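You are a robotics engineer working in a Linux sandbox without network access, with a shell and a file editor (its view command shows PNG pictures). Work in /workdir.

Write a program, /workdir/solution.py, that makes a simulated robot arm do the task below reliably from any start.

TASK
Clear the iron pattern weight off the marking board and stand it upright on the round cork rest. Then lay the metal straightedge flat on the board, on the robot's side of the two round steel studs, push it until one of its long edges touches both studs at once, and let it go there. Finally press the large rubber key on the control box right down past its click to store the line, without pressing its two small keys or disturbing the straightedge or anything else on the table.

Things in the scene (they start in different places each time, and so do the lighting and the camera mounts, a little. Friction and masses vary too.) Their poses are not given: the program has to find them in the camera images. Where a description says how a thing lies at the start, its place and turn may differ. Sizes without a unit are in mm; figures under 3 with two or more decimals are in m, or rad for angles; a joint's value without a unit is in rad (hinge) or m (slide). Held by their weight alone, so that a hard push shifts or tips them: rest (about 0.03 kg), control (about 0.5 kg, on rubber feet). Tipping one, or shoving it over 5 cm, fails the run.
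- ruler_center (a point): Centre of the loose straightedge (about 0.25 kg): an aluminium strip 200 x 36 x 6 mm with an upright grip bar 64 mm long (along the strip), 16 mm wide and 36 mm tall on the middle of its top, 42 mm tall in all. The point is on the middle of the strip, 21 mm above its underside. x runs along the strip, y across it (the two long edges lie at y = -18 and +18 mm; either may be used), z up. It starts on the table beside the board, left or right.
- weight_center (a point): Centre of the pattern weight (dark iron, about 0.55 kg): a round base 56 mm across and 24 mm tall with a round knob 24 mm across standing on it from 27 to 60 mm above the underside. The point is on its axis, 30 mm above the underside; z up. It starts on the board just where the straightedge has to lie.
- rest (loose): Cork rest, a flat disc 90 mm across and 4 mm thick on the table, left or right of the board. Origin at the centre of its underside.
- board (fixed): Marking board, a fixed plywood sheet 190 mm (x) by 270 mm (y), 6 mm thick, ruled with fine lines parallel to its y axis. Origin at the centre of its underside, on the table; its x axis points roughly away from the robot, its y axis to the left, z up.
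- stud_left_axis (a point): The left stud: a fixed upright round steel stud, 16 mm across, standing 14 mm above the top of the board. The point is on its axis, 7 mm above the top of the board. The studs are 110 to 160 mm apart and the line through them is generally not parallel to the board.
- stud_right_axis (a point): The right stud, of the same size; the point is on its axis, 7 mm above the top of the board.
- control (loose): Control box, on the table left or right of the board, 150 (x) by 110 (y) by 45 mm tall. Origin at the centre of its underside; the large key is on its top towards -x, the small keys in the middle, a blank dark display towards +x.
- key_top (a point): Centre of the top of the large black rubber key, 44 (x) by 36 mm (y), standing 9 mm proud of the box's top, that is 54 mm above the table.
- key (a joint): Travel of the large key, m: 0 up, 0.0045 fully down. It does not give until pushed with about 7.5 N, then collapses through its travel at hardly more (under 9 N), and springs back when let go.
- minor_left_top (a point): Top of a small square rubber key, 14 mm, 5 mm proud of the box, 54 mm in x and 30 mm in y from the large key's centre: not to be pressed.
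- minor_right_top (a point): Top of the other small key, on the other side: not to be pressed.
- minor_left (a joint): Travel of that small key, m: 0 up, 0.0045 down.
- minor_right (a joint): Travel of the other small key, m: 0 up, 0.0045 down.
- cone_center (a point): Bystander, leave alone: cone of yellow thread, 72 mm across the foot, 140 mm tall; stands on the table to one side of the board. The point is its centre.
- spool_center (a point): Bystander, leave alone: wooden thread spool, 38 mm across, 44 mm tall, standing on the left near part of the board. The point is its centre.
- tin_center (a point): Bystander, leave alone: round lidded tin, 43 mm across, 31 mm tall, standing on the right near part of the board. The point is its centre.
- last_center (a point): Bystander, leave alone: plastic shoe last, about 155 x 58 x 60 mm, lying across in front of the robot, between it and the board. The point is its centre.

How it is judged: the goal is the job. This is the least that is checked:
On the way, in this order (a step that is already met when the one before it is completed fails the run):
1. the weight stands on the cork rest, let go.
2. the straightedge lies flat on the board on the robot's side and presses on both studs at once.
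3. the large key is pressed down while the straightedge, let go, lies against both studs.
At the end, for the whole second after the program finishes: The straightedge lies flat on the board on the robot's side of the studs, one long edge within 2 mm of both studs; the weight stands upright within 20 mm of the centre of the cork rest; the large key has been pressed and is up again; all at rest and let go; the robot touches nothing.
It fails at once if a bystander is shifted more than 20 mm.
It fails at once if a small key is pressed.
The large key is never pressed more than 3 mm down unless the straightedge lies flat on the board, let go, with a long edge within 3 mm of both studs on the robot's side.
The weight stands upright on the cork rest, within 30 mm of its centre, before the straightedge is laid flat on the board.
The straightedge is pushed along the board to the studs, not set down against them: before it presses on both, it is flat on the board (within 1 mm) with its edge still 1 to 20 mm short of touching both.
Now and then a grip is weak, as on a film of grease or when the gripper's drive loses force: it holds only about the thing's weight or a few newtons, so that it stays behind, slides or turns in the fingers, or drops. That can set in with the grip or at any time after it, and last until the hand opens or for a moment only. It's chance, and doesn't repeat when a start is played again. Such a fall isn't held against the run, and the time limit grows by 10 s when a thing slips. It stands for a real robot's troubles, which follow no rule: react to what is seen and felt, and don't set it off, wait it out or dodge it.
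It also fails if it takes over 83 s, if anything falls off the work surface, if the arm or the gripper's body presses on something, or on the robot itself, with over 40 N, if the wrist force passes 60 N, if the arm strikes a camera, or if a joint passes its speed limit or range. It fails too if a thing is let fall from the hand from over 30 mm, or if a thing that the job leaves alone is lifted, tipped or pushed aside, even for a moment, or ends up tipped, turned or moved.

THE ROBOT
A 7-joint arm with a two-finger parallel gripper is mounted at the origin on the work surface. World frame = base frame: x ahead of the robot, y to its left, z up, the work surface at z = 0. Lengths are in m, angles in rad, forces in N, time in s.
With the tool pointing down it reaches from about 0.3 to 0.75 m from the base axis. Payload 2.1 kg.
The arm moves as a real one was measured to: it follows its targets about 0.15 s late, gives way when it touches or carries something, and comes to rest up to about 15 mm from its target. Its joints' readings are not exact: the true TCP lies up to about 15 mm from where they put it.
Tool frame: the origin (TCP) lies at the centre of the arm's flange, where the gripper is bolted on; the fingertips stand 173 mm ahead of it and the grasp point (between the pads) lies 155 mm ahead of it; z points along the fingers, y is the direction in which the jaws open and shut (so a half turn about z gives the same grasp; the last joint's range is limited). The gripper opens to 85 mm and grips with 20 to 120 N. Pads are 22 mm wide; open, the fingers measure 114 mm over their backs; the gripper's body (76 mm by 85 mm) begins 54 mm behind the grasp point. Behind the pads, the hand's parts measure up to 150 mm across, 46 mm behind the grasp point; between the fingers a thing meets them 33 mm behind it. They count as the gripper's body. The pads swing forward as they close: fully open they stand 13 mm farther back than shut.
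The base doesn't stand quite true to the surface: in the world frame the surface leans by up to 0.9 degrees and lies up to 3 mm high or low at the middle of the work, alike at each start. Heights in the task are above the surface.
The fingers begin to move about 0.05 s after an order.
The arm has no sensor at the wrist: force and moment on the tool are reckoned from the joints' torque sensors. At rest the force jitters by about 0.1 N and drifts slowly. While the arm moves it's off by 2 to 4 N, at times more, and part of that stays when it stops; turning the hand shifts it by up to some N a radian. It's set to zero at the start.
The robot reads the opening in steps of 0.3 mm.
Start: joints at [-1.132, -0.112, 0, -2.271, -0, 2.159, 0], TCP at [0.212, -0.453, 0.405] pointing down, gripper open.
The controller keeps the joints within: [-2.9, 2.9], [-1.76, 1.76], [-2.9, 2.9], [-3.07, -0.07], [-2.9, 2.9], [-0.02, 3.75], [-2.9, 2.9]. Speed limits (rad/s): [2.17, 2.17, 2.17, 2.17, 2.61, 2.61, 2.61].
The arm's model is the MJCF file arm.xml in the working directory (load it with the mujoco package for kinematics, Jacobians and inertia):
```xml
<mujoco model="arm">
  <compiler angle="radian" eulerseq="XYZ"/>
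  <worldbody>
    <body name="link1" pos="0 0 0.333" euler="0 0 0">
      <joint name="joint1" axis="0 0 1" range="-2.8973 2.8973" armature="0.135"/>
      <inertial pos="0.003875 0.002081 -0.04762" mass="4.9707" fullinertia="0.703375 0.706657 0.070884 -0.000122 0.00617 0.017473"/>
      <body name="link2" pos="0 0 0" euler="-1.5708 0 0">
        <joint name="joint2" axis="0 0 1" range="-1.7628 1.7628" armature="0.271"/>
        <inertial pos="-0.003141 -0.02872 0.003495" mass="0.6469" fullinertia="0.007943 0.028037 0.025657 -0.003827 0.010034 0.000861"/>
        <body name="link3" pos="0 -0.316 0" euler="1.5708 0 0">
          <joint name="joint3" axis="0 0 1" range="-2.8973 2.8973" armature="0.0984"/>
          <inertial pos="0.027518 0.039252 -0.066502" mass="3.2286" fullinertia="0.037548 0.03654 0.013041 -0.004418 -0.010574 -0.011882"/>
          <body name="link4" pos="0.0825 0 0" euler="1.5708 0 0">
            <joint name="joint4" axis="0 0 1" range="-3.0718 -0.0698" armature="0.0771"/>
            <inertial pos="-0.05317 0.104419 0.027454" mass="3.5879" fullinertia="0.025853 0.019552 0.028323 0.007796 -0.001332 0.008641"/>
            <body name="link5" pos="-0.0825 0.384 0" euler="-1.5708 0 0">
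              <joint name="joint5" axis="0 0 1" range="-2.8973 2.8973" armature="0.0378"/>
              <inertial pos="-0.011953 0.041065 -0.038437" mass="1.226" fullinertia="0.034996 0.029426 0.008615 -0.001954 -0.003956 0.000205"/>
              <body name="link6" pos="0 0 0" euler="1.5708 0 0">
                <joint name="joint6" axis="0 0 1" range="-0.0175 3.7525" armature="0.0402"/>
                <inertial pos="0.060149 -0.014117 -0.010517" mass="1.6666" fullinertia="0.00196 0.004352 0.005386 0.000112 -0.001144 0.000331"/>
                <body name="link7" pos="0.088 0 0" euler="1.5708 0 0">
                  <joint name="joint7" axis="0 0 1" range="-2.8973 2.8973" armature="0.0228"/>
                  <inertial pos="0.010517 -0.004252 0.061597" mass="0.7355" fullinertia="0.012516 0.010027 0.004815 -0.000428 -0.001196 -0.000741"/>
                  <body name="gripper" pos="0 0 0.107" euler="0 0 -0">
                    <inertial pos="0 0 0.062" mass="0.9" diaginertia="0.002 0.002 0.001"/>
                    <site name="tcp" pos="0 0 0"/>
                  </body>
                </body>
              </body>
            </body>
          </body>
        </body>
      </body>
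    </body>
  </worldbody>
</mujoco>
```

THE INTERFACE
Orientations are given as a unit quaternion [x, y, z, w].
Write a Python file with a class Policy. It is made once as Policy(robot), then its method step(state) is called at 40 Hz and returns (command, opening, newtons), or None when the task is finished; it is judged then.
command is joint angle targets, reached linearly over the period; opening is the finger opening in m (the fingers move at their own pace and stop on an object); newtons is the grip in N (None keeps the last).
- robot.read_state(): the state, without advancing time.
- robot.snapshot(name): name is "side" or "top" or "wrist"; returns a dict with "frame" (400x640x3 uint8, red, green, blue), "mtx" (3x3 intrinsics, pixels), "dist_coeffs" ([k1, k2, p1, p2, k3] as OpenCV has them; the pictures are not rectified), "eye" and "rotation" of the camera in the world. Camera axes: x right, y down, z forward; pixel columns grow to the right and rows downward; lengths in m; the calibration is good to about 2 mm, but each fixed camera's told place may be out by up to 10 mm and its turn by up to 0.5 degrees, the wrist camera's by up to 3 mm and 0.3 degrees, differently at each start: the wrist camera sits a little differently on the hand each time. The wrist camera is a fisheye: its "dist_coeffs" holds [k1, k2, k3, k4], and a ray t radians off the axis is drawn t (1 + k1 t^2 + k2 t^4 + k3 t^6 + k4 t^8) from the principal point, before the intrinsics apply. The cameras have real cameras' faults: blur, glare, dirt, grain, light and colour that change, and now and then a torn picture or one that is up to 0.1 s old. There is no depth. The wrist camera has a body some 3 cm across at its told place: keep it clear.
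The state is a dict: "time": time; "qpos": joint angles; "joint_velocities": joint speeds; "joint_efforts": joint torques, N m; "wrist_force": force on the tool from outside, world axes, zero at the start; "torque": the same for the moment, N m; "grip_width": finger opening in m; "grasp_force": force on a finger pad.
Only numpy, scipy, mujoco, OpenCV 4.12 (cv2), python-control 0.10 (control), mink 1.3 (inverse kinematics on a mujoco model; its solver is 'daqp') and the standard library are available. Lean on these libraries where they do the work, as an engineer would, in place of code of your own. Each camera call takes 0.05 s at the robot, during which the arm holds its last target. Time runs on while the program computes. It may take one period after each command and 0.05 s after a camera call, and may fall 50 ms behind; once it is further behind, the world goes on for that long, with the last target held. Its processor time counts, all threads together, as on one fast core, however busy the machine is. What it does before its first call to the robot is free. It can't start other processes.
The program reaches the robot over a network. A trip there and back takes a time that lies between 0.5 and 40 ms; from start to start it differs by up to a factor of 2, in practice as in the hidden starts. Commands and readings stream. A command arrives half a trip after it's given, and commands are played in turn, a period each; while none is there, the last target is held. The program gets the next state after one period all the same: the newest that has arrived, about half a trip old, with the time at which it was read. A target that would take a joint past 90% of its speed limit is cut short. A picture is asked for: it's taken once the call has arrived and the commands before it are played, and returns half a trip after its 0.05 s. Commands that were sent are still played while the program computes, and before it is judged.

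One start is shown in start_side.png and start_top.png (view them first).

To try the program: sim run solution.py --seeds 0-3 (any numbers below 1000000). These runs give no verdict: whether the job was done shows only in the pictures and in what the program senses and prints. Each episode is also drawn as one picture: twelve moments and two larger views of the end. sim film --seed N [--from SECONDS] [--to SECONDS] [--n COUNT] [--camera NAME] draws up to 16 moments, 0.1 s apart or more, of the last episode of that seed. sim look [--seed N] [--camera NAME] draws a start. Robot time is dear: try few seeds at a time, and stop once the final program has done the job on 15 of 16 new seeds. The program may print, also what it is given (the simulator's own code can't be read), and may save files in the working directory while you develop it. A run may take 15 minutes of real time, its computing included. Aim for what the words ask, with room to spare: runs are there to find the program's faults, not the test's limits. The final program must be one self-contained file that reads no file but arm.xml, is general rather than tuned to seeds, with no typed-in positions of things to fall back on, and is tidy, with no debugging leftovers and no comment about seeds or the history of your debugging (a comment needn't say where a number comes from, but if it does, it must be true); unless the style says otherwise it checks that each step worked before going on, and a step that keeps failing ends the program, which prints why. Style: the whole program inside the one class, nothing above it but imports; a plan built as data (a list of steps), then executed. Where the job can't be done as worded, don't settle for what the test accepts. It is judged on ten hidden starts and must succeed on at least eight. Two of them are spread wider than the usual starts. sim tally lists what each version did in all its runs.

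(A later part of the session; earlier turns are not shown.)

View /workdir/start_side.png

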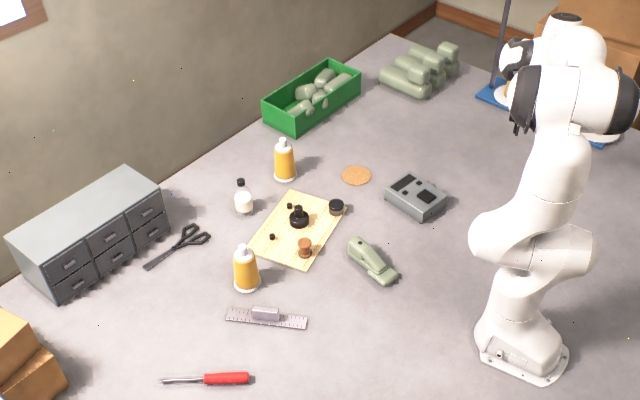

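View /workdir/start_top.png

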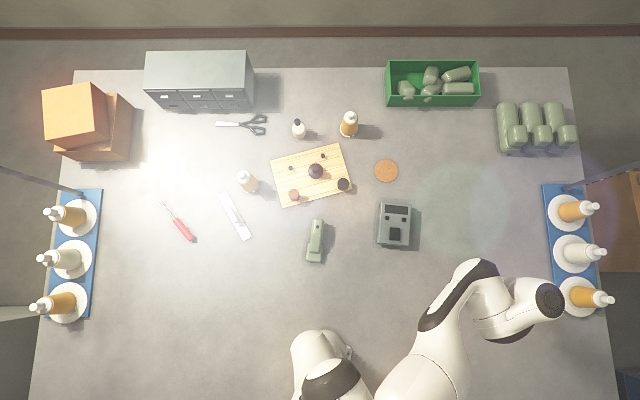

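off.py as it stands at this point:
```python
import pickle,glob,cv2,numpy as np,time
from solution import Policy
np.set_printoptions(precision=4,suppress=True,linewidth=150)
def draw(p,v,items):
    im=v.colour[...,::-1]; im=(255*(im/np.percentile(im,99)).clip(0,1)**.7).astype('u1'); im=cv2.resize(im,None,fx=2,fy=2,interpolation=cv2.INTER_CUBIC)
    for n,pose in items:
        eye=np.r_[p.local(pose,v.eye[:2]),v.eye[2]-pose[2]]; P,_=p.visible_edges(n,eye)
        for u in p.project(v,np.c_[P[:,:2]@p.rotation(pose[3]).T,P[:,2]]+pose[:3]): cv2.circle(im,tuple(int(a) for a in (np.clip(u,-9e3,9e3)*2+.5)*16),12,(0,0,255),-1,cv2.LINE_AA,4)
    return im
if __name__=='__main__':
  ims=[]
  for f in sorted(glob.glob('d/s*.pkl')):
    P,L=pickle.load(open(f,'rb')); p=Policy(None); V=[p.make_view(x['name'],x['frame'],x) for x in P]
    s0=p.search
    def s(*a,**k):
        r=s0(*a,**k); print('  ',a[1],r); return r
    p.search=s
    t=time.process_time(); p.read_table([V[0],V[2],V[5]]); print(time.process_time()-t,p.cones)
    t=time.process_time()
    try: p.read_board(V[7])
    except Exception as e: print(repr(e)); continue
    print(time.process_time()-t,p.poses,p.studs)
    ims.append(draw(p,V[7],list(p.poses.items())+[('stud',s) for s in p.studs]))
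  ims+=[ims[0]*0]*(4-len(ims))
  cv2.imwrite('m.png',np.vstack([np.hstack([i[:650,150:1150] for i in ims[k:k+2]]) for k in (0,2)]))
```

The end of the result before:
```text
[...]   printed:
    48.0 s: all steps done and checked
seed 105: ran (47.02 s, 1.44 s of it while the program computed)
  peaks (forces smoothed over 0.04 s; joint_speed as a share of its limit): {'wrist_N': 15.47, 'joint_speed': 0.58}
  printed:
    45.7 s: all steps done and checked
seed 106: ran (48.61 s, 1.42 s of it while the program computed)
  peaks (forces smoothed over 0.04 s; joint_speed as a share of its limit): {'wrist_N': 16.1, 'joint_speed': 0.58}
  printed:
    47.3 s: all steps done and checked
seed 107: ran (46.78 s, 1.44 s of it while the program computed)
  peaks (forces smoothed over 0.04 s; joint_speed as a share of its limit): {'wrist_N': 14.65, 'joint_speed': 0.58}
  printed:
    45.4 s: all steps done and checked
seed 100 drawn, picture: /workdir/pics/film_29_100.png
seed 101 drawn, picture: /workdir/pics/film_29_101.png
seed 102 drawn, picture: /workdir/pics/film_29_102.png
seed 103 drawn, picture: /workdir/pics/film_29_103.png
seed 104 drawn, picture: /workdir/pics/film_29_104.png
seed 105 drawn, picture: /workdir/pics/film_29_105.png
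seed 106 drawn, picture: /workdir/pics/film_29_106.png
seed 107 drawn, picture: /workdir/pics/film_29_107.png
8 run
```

```bash
cd /workdir; python - <<'E'
import pickle,cv2,numpy as np
from off import draw,Policy
ims=[]
for a in (11422,22981,6902,7063,11418,6904):
    L,V,_=pickle.load(open(f'd/r{a}.pkl','rb')); x=[v for v in V if v['step']=='check ruler'][0]; p=Policy(None)
    ims.append(draw(p,p.make_view('wrist',x['frame'],x['shot']),[(n,x['poses'][n]) for n in('spool','tin')])[40:640,330:950])
cv2.imwrite('m.png',np.vstack([np.hstack(ims[:3]),np.hstack(ims[3:])]))
E
```

View /workdir/m.png

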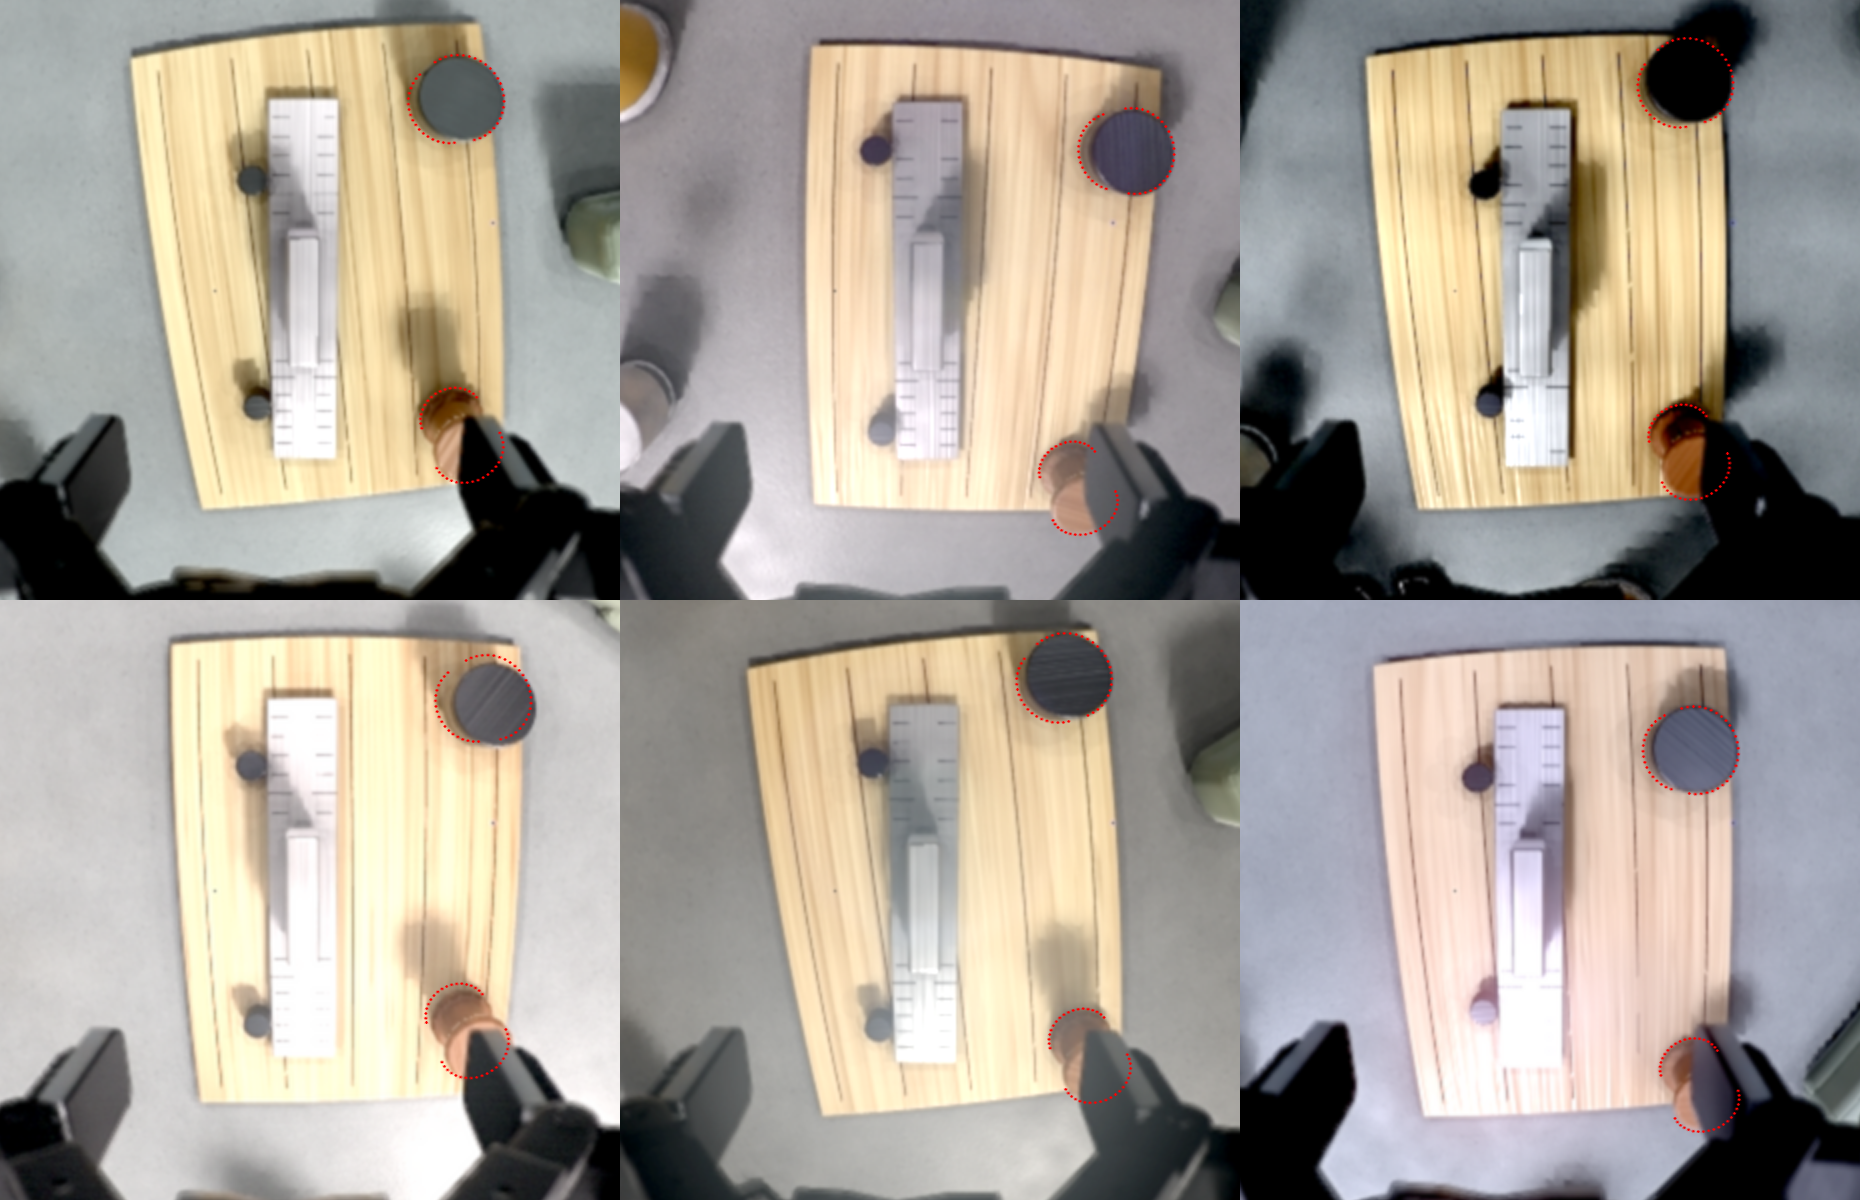

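```bash
cd /workdir; sim run solution.py --seeds 108-115; sim tally; python - <<'E'
import cv2,glob,numpy as np
for k,S in enumerate((range(100,108),range(108,116))):
    T=[]
    for s in S:
        im=cv2.imread(sorted(glob.glob(f'pics/film_*_{s}.png'))[-1])
        a=cv2.resize(im[20:200,20:260],(480,360),interpolation=cv2.INTER_CUBIC); b=cv2.resize(im[470:650,920:1160],(480,360),interpolation=cv2.INTER_CUBIC); c=cv2.resize(im[790:1040,720:1080],(518,360),interpolation=cv2.INTER_CUBIC)
        t=np.hstack([a,c]); cv2.putText(t,str(s),(5,25),0,.8,(0,255,0),2); T.append(t)
    cv2.imwrite(f'end{k}.png',np.vstack([np.hstack(T[i:i+2]) for i in range(0,8,2)]))
E
```

View /workdir/end0.png

View /workdir/end1.png

```text
seed 108: ran (47.38 s, 1.55 s of it while the program computed)
  peaks (forces smoothed over 0.04 s; joint_speed as a share of its limit): {'wrist_N': 15.96, 'joint_speed': 0.58}
  printed:
    46.1 s: all steps done and checked
seed 109: ran (50.57 s, 1.48 s of it while the program computed)
  peaks (forces smoothed over 0.04 s; joint_speed as a share of its limit): {'wrist_N': 16.59, 'joint_speed': 0.58}
  printed:
    49.2 s: all steps done and checked
seed 110: ran (49.29 s, 1.57 s of it while the program computed)
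  peaks (forces smoothed over 0.04 s; joint_speed as a share of its limit): {'wrist_N': 15.1, 'joint_speed': 0.58}
  printed:
    48.0 s: all steps done and checked
seed 111: ran (47.23 s, 1.53 s of it while the program computed)
  peaks (forces smoothed over 0.04 s; joint_speed as a share of its limit): {'wrist_N': 16.59, 'joint_speed': 0.58}
  printed:
    45.9 s: all steps done and checked
seed 112: ran (61.65 s, 1.32 s of it while the program computed)
  peaks (forces smoothed over 0.04 s; joint_speed as a share of its limit): {'wrist_N': 16.22, 'joint_speed': 0.58}
  printed:
    16.1 s: 'lift weight' failed: the grip gave way
    21.2 s: 'lift weight' failed: the grip gave way
    60.3 s: all steps done and checked
seed 113: ran (47.03 s, 1.46 s of it while the program computed)
  peaks (forces smoothed over 0.04 s; joint_speed as a share of its limit): {'wrist_N': 15.6, 'joint_speed': 0.58}
  printed:
    45.7 s: all steps done and checked
seed 114: ran (49.69 s, 1.52 s of it while the program computed)
  peaks (forces smoothed over 0.04 s; joint_speed as a share of its limit): {'wrist_N': 14.38, 'joint_speed': 0.59}
  printed:
    48.4 s: all steps done and checked
seed 115: ran (45.38 s, 1.45 s of it while the program computed)
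  peaks (forces smoothed over 0.04 s; joint_speed as a share of its limit): {'wrist_N': 16.9, 'joint_speed': 0.59}
  printed:
    44.1 s: all steps done and checked
seed 108 drawn, picture: /workdir/pics/film_37_108.png
seed 109 drawn, picture: /workdir/pics/film_37_109.png
seed 110 drawn, picture: /workdir/pics/film_37_110.png
seed 111 drawn, picture: /workdir/pics/film_37_111.png
seed 112 drawn, picture: /workdir/pics/film_37_112.png
seed 113 drawn, picture: /workdir/pics/film_37_113.png
seed 114 drawn, picture: /workdir/pics/film_37_114.png
seed 115 drawn, picture: /workdir/pics/film_37_115.png
8 run
version 1, p0.py: 1 runs, on seeds 0; peak wrist force 0 N, highest fall 0 mm, largest shift of a thing to be left alone 0 mm
version 2, p1.py: 4 runs, on seeds 0-3; peak wrist force 2 N, highest fall 0 mm, largest shift of a thing to be left alone 0 mm
version 3, dev.py: 2 runs, on seeds 0-1; peak wrist force 28 N, highest fall 0 mm, largest shift of a thing to be left alone 0 mm
version 4, dev.py: 4 runs, on seeds 2-5; peak wrist force 19 N, highest fall 0 mm, largest shift of a thing to be left alone 0 mm
version 5, dev.py: 6 runs, on seeds 6-11; peak wrist force 24 N, highest fall 0 mm, largest shift of a thing to be left alone 0 mm
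version 6, devinj.py: 4 runs, on seeds 12-15; peak wrist force 23 N, highest fall 25 mm, largest shift of a thing to be left alone 0 mm
version 7, solution.py as it stands: 16 runs, on seeds 100-115; peak wrist force 17 N, highest fall 0 mm, largest shift of a thing to be left alone 0 mm
```

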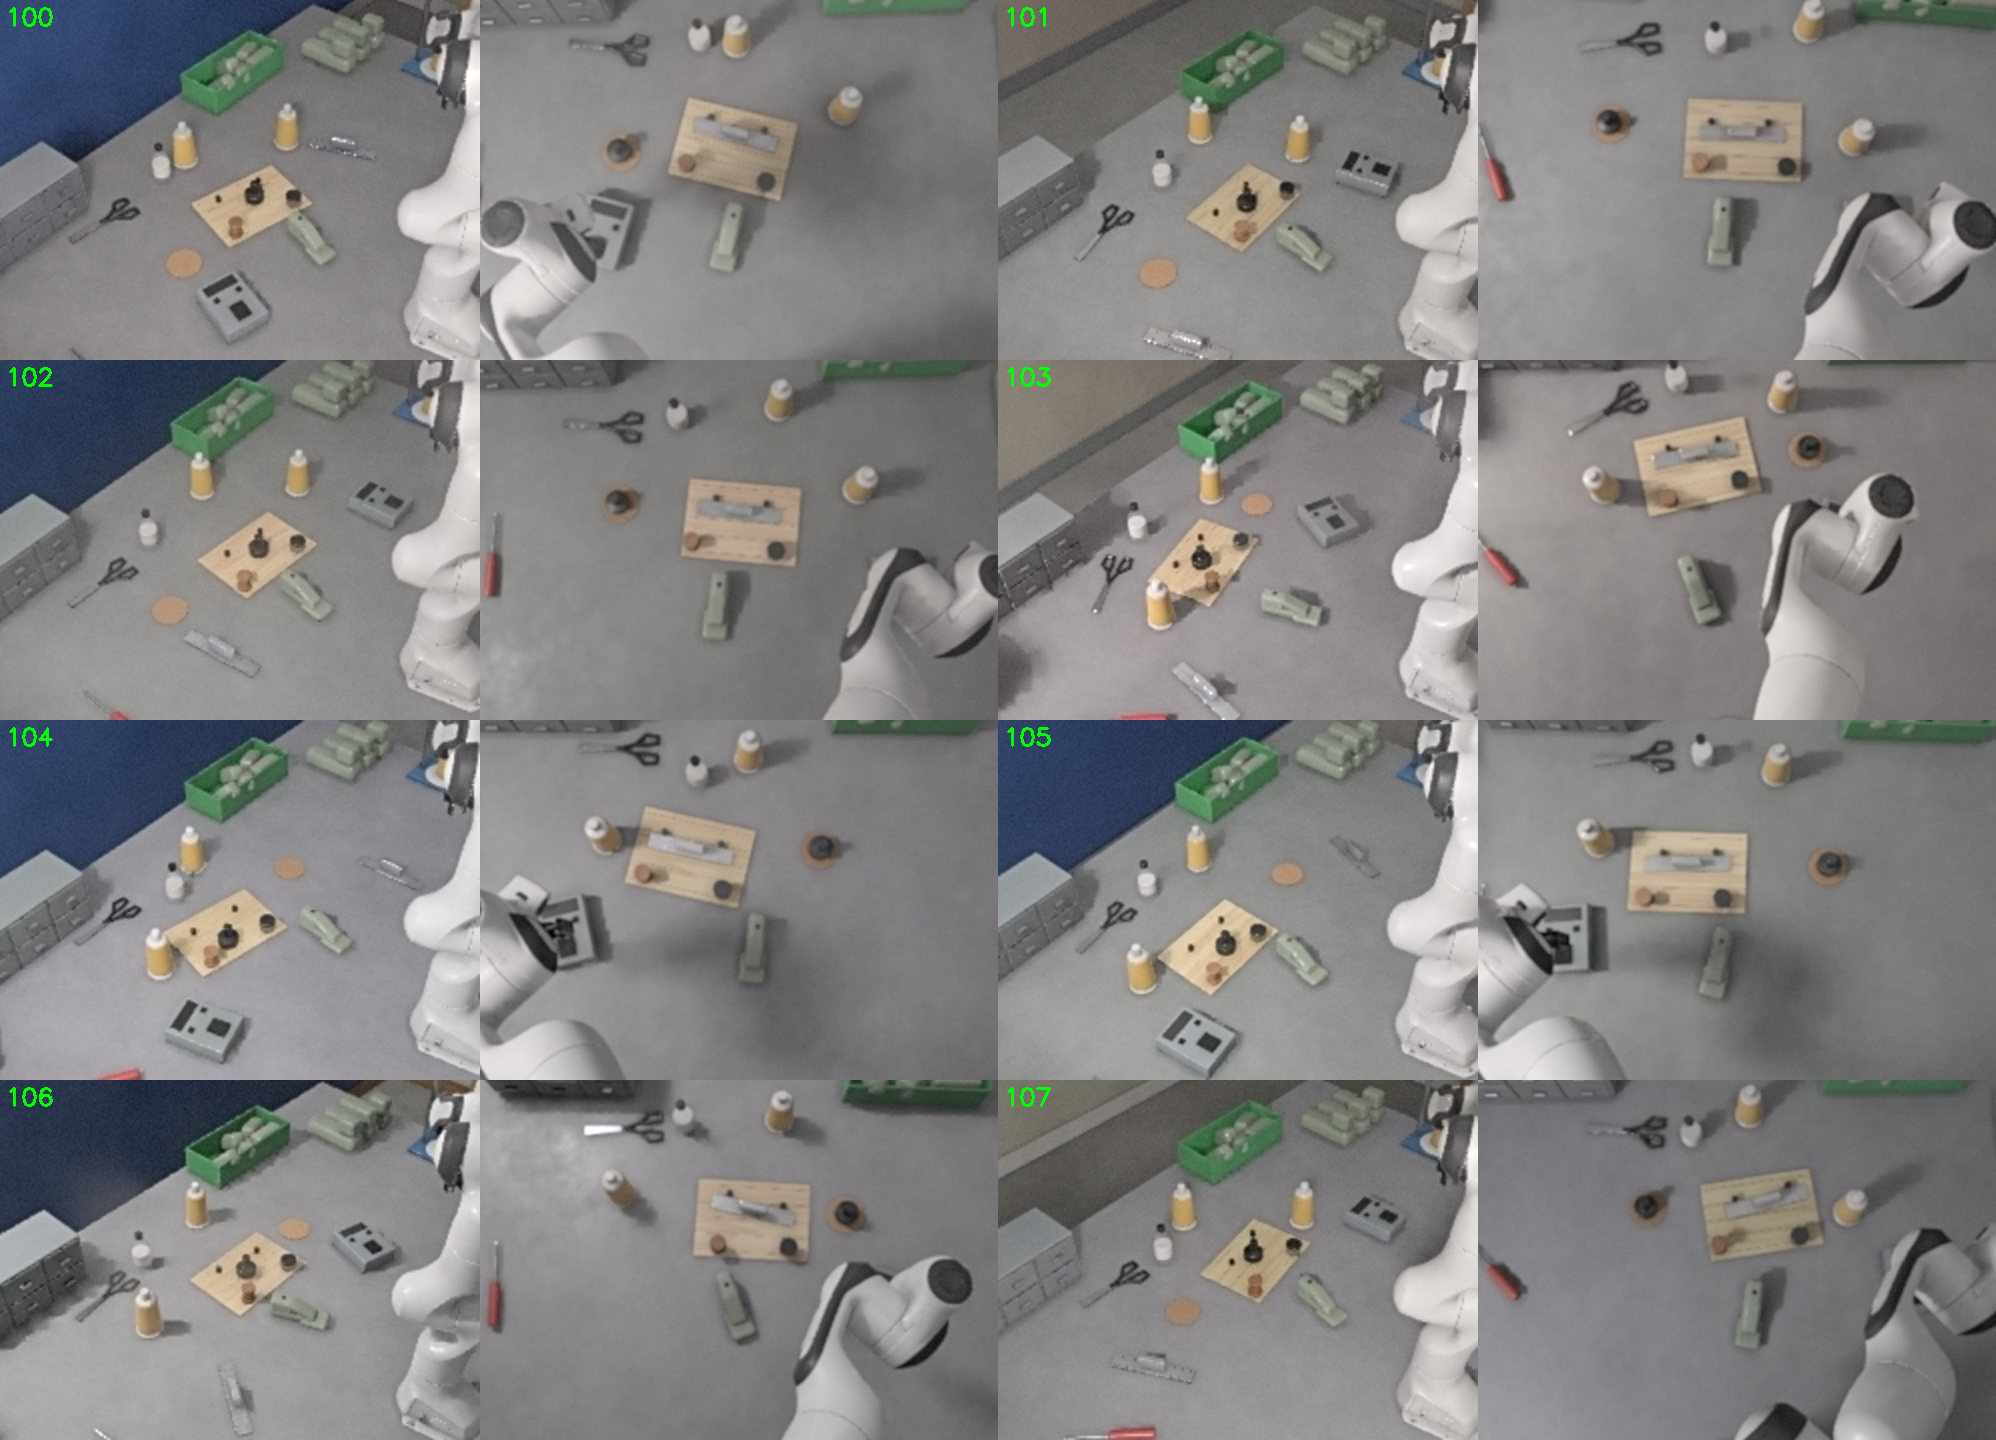

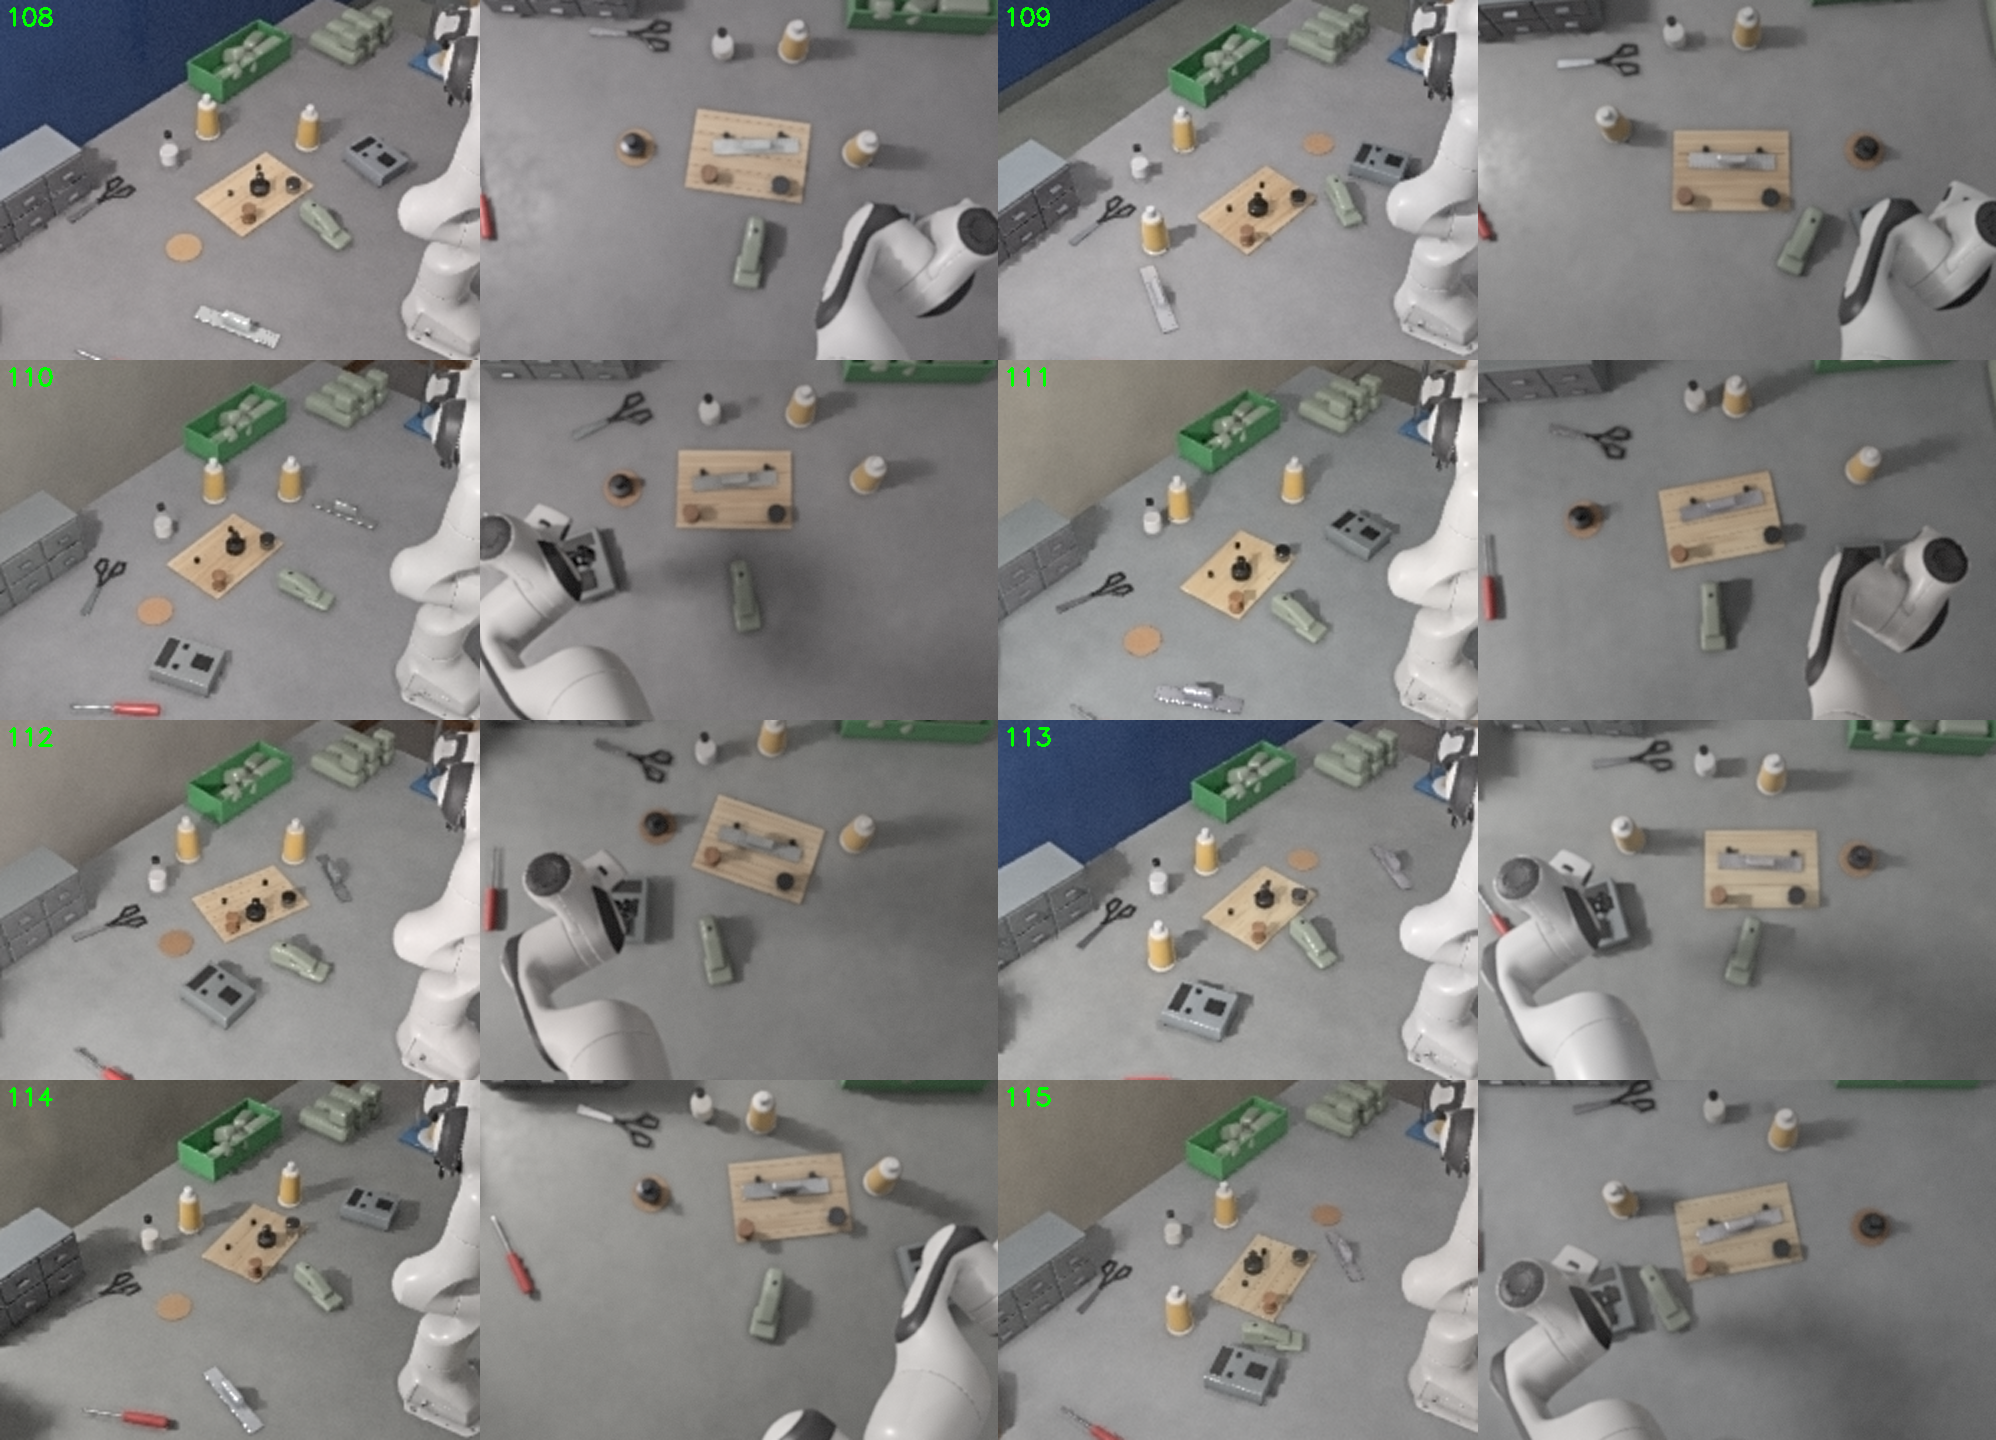

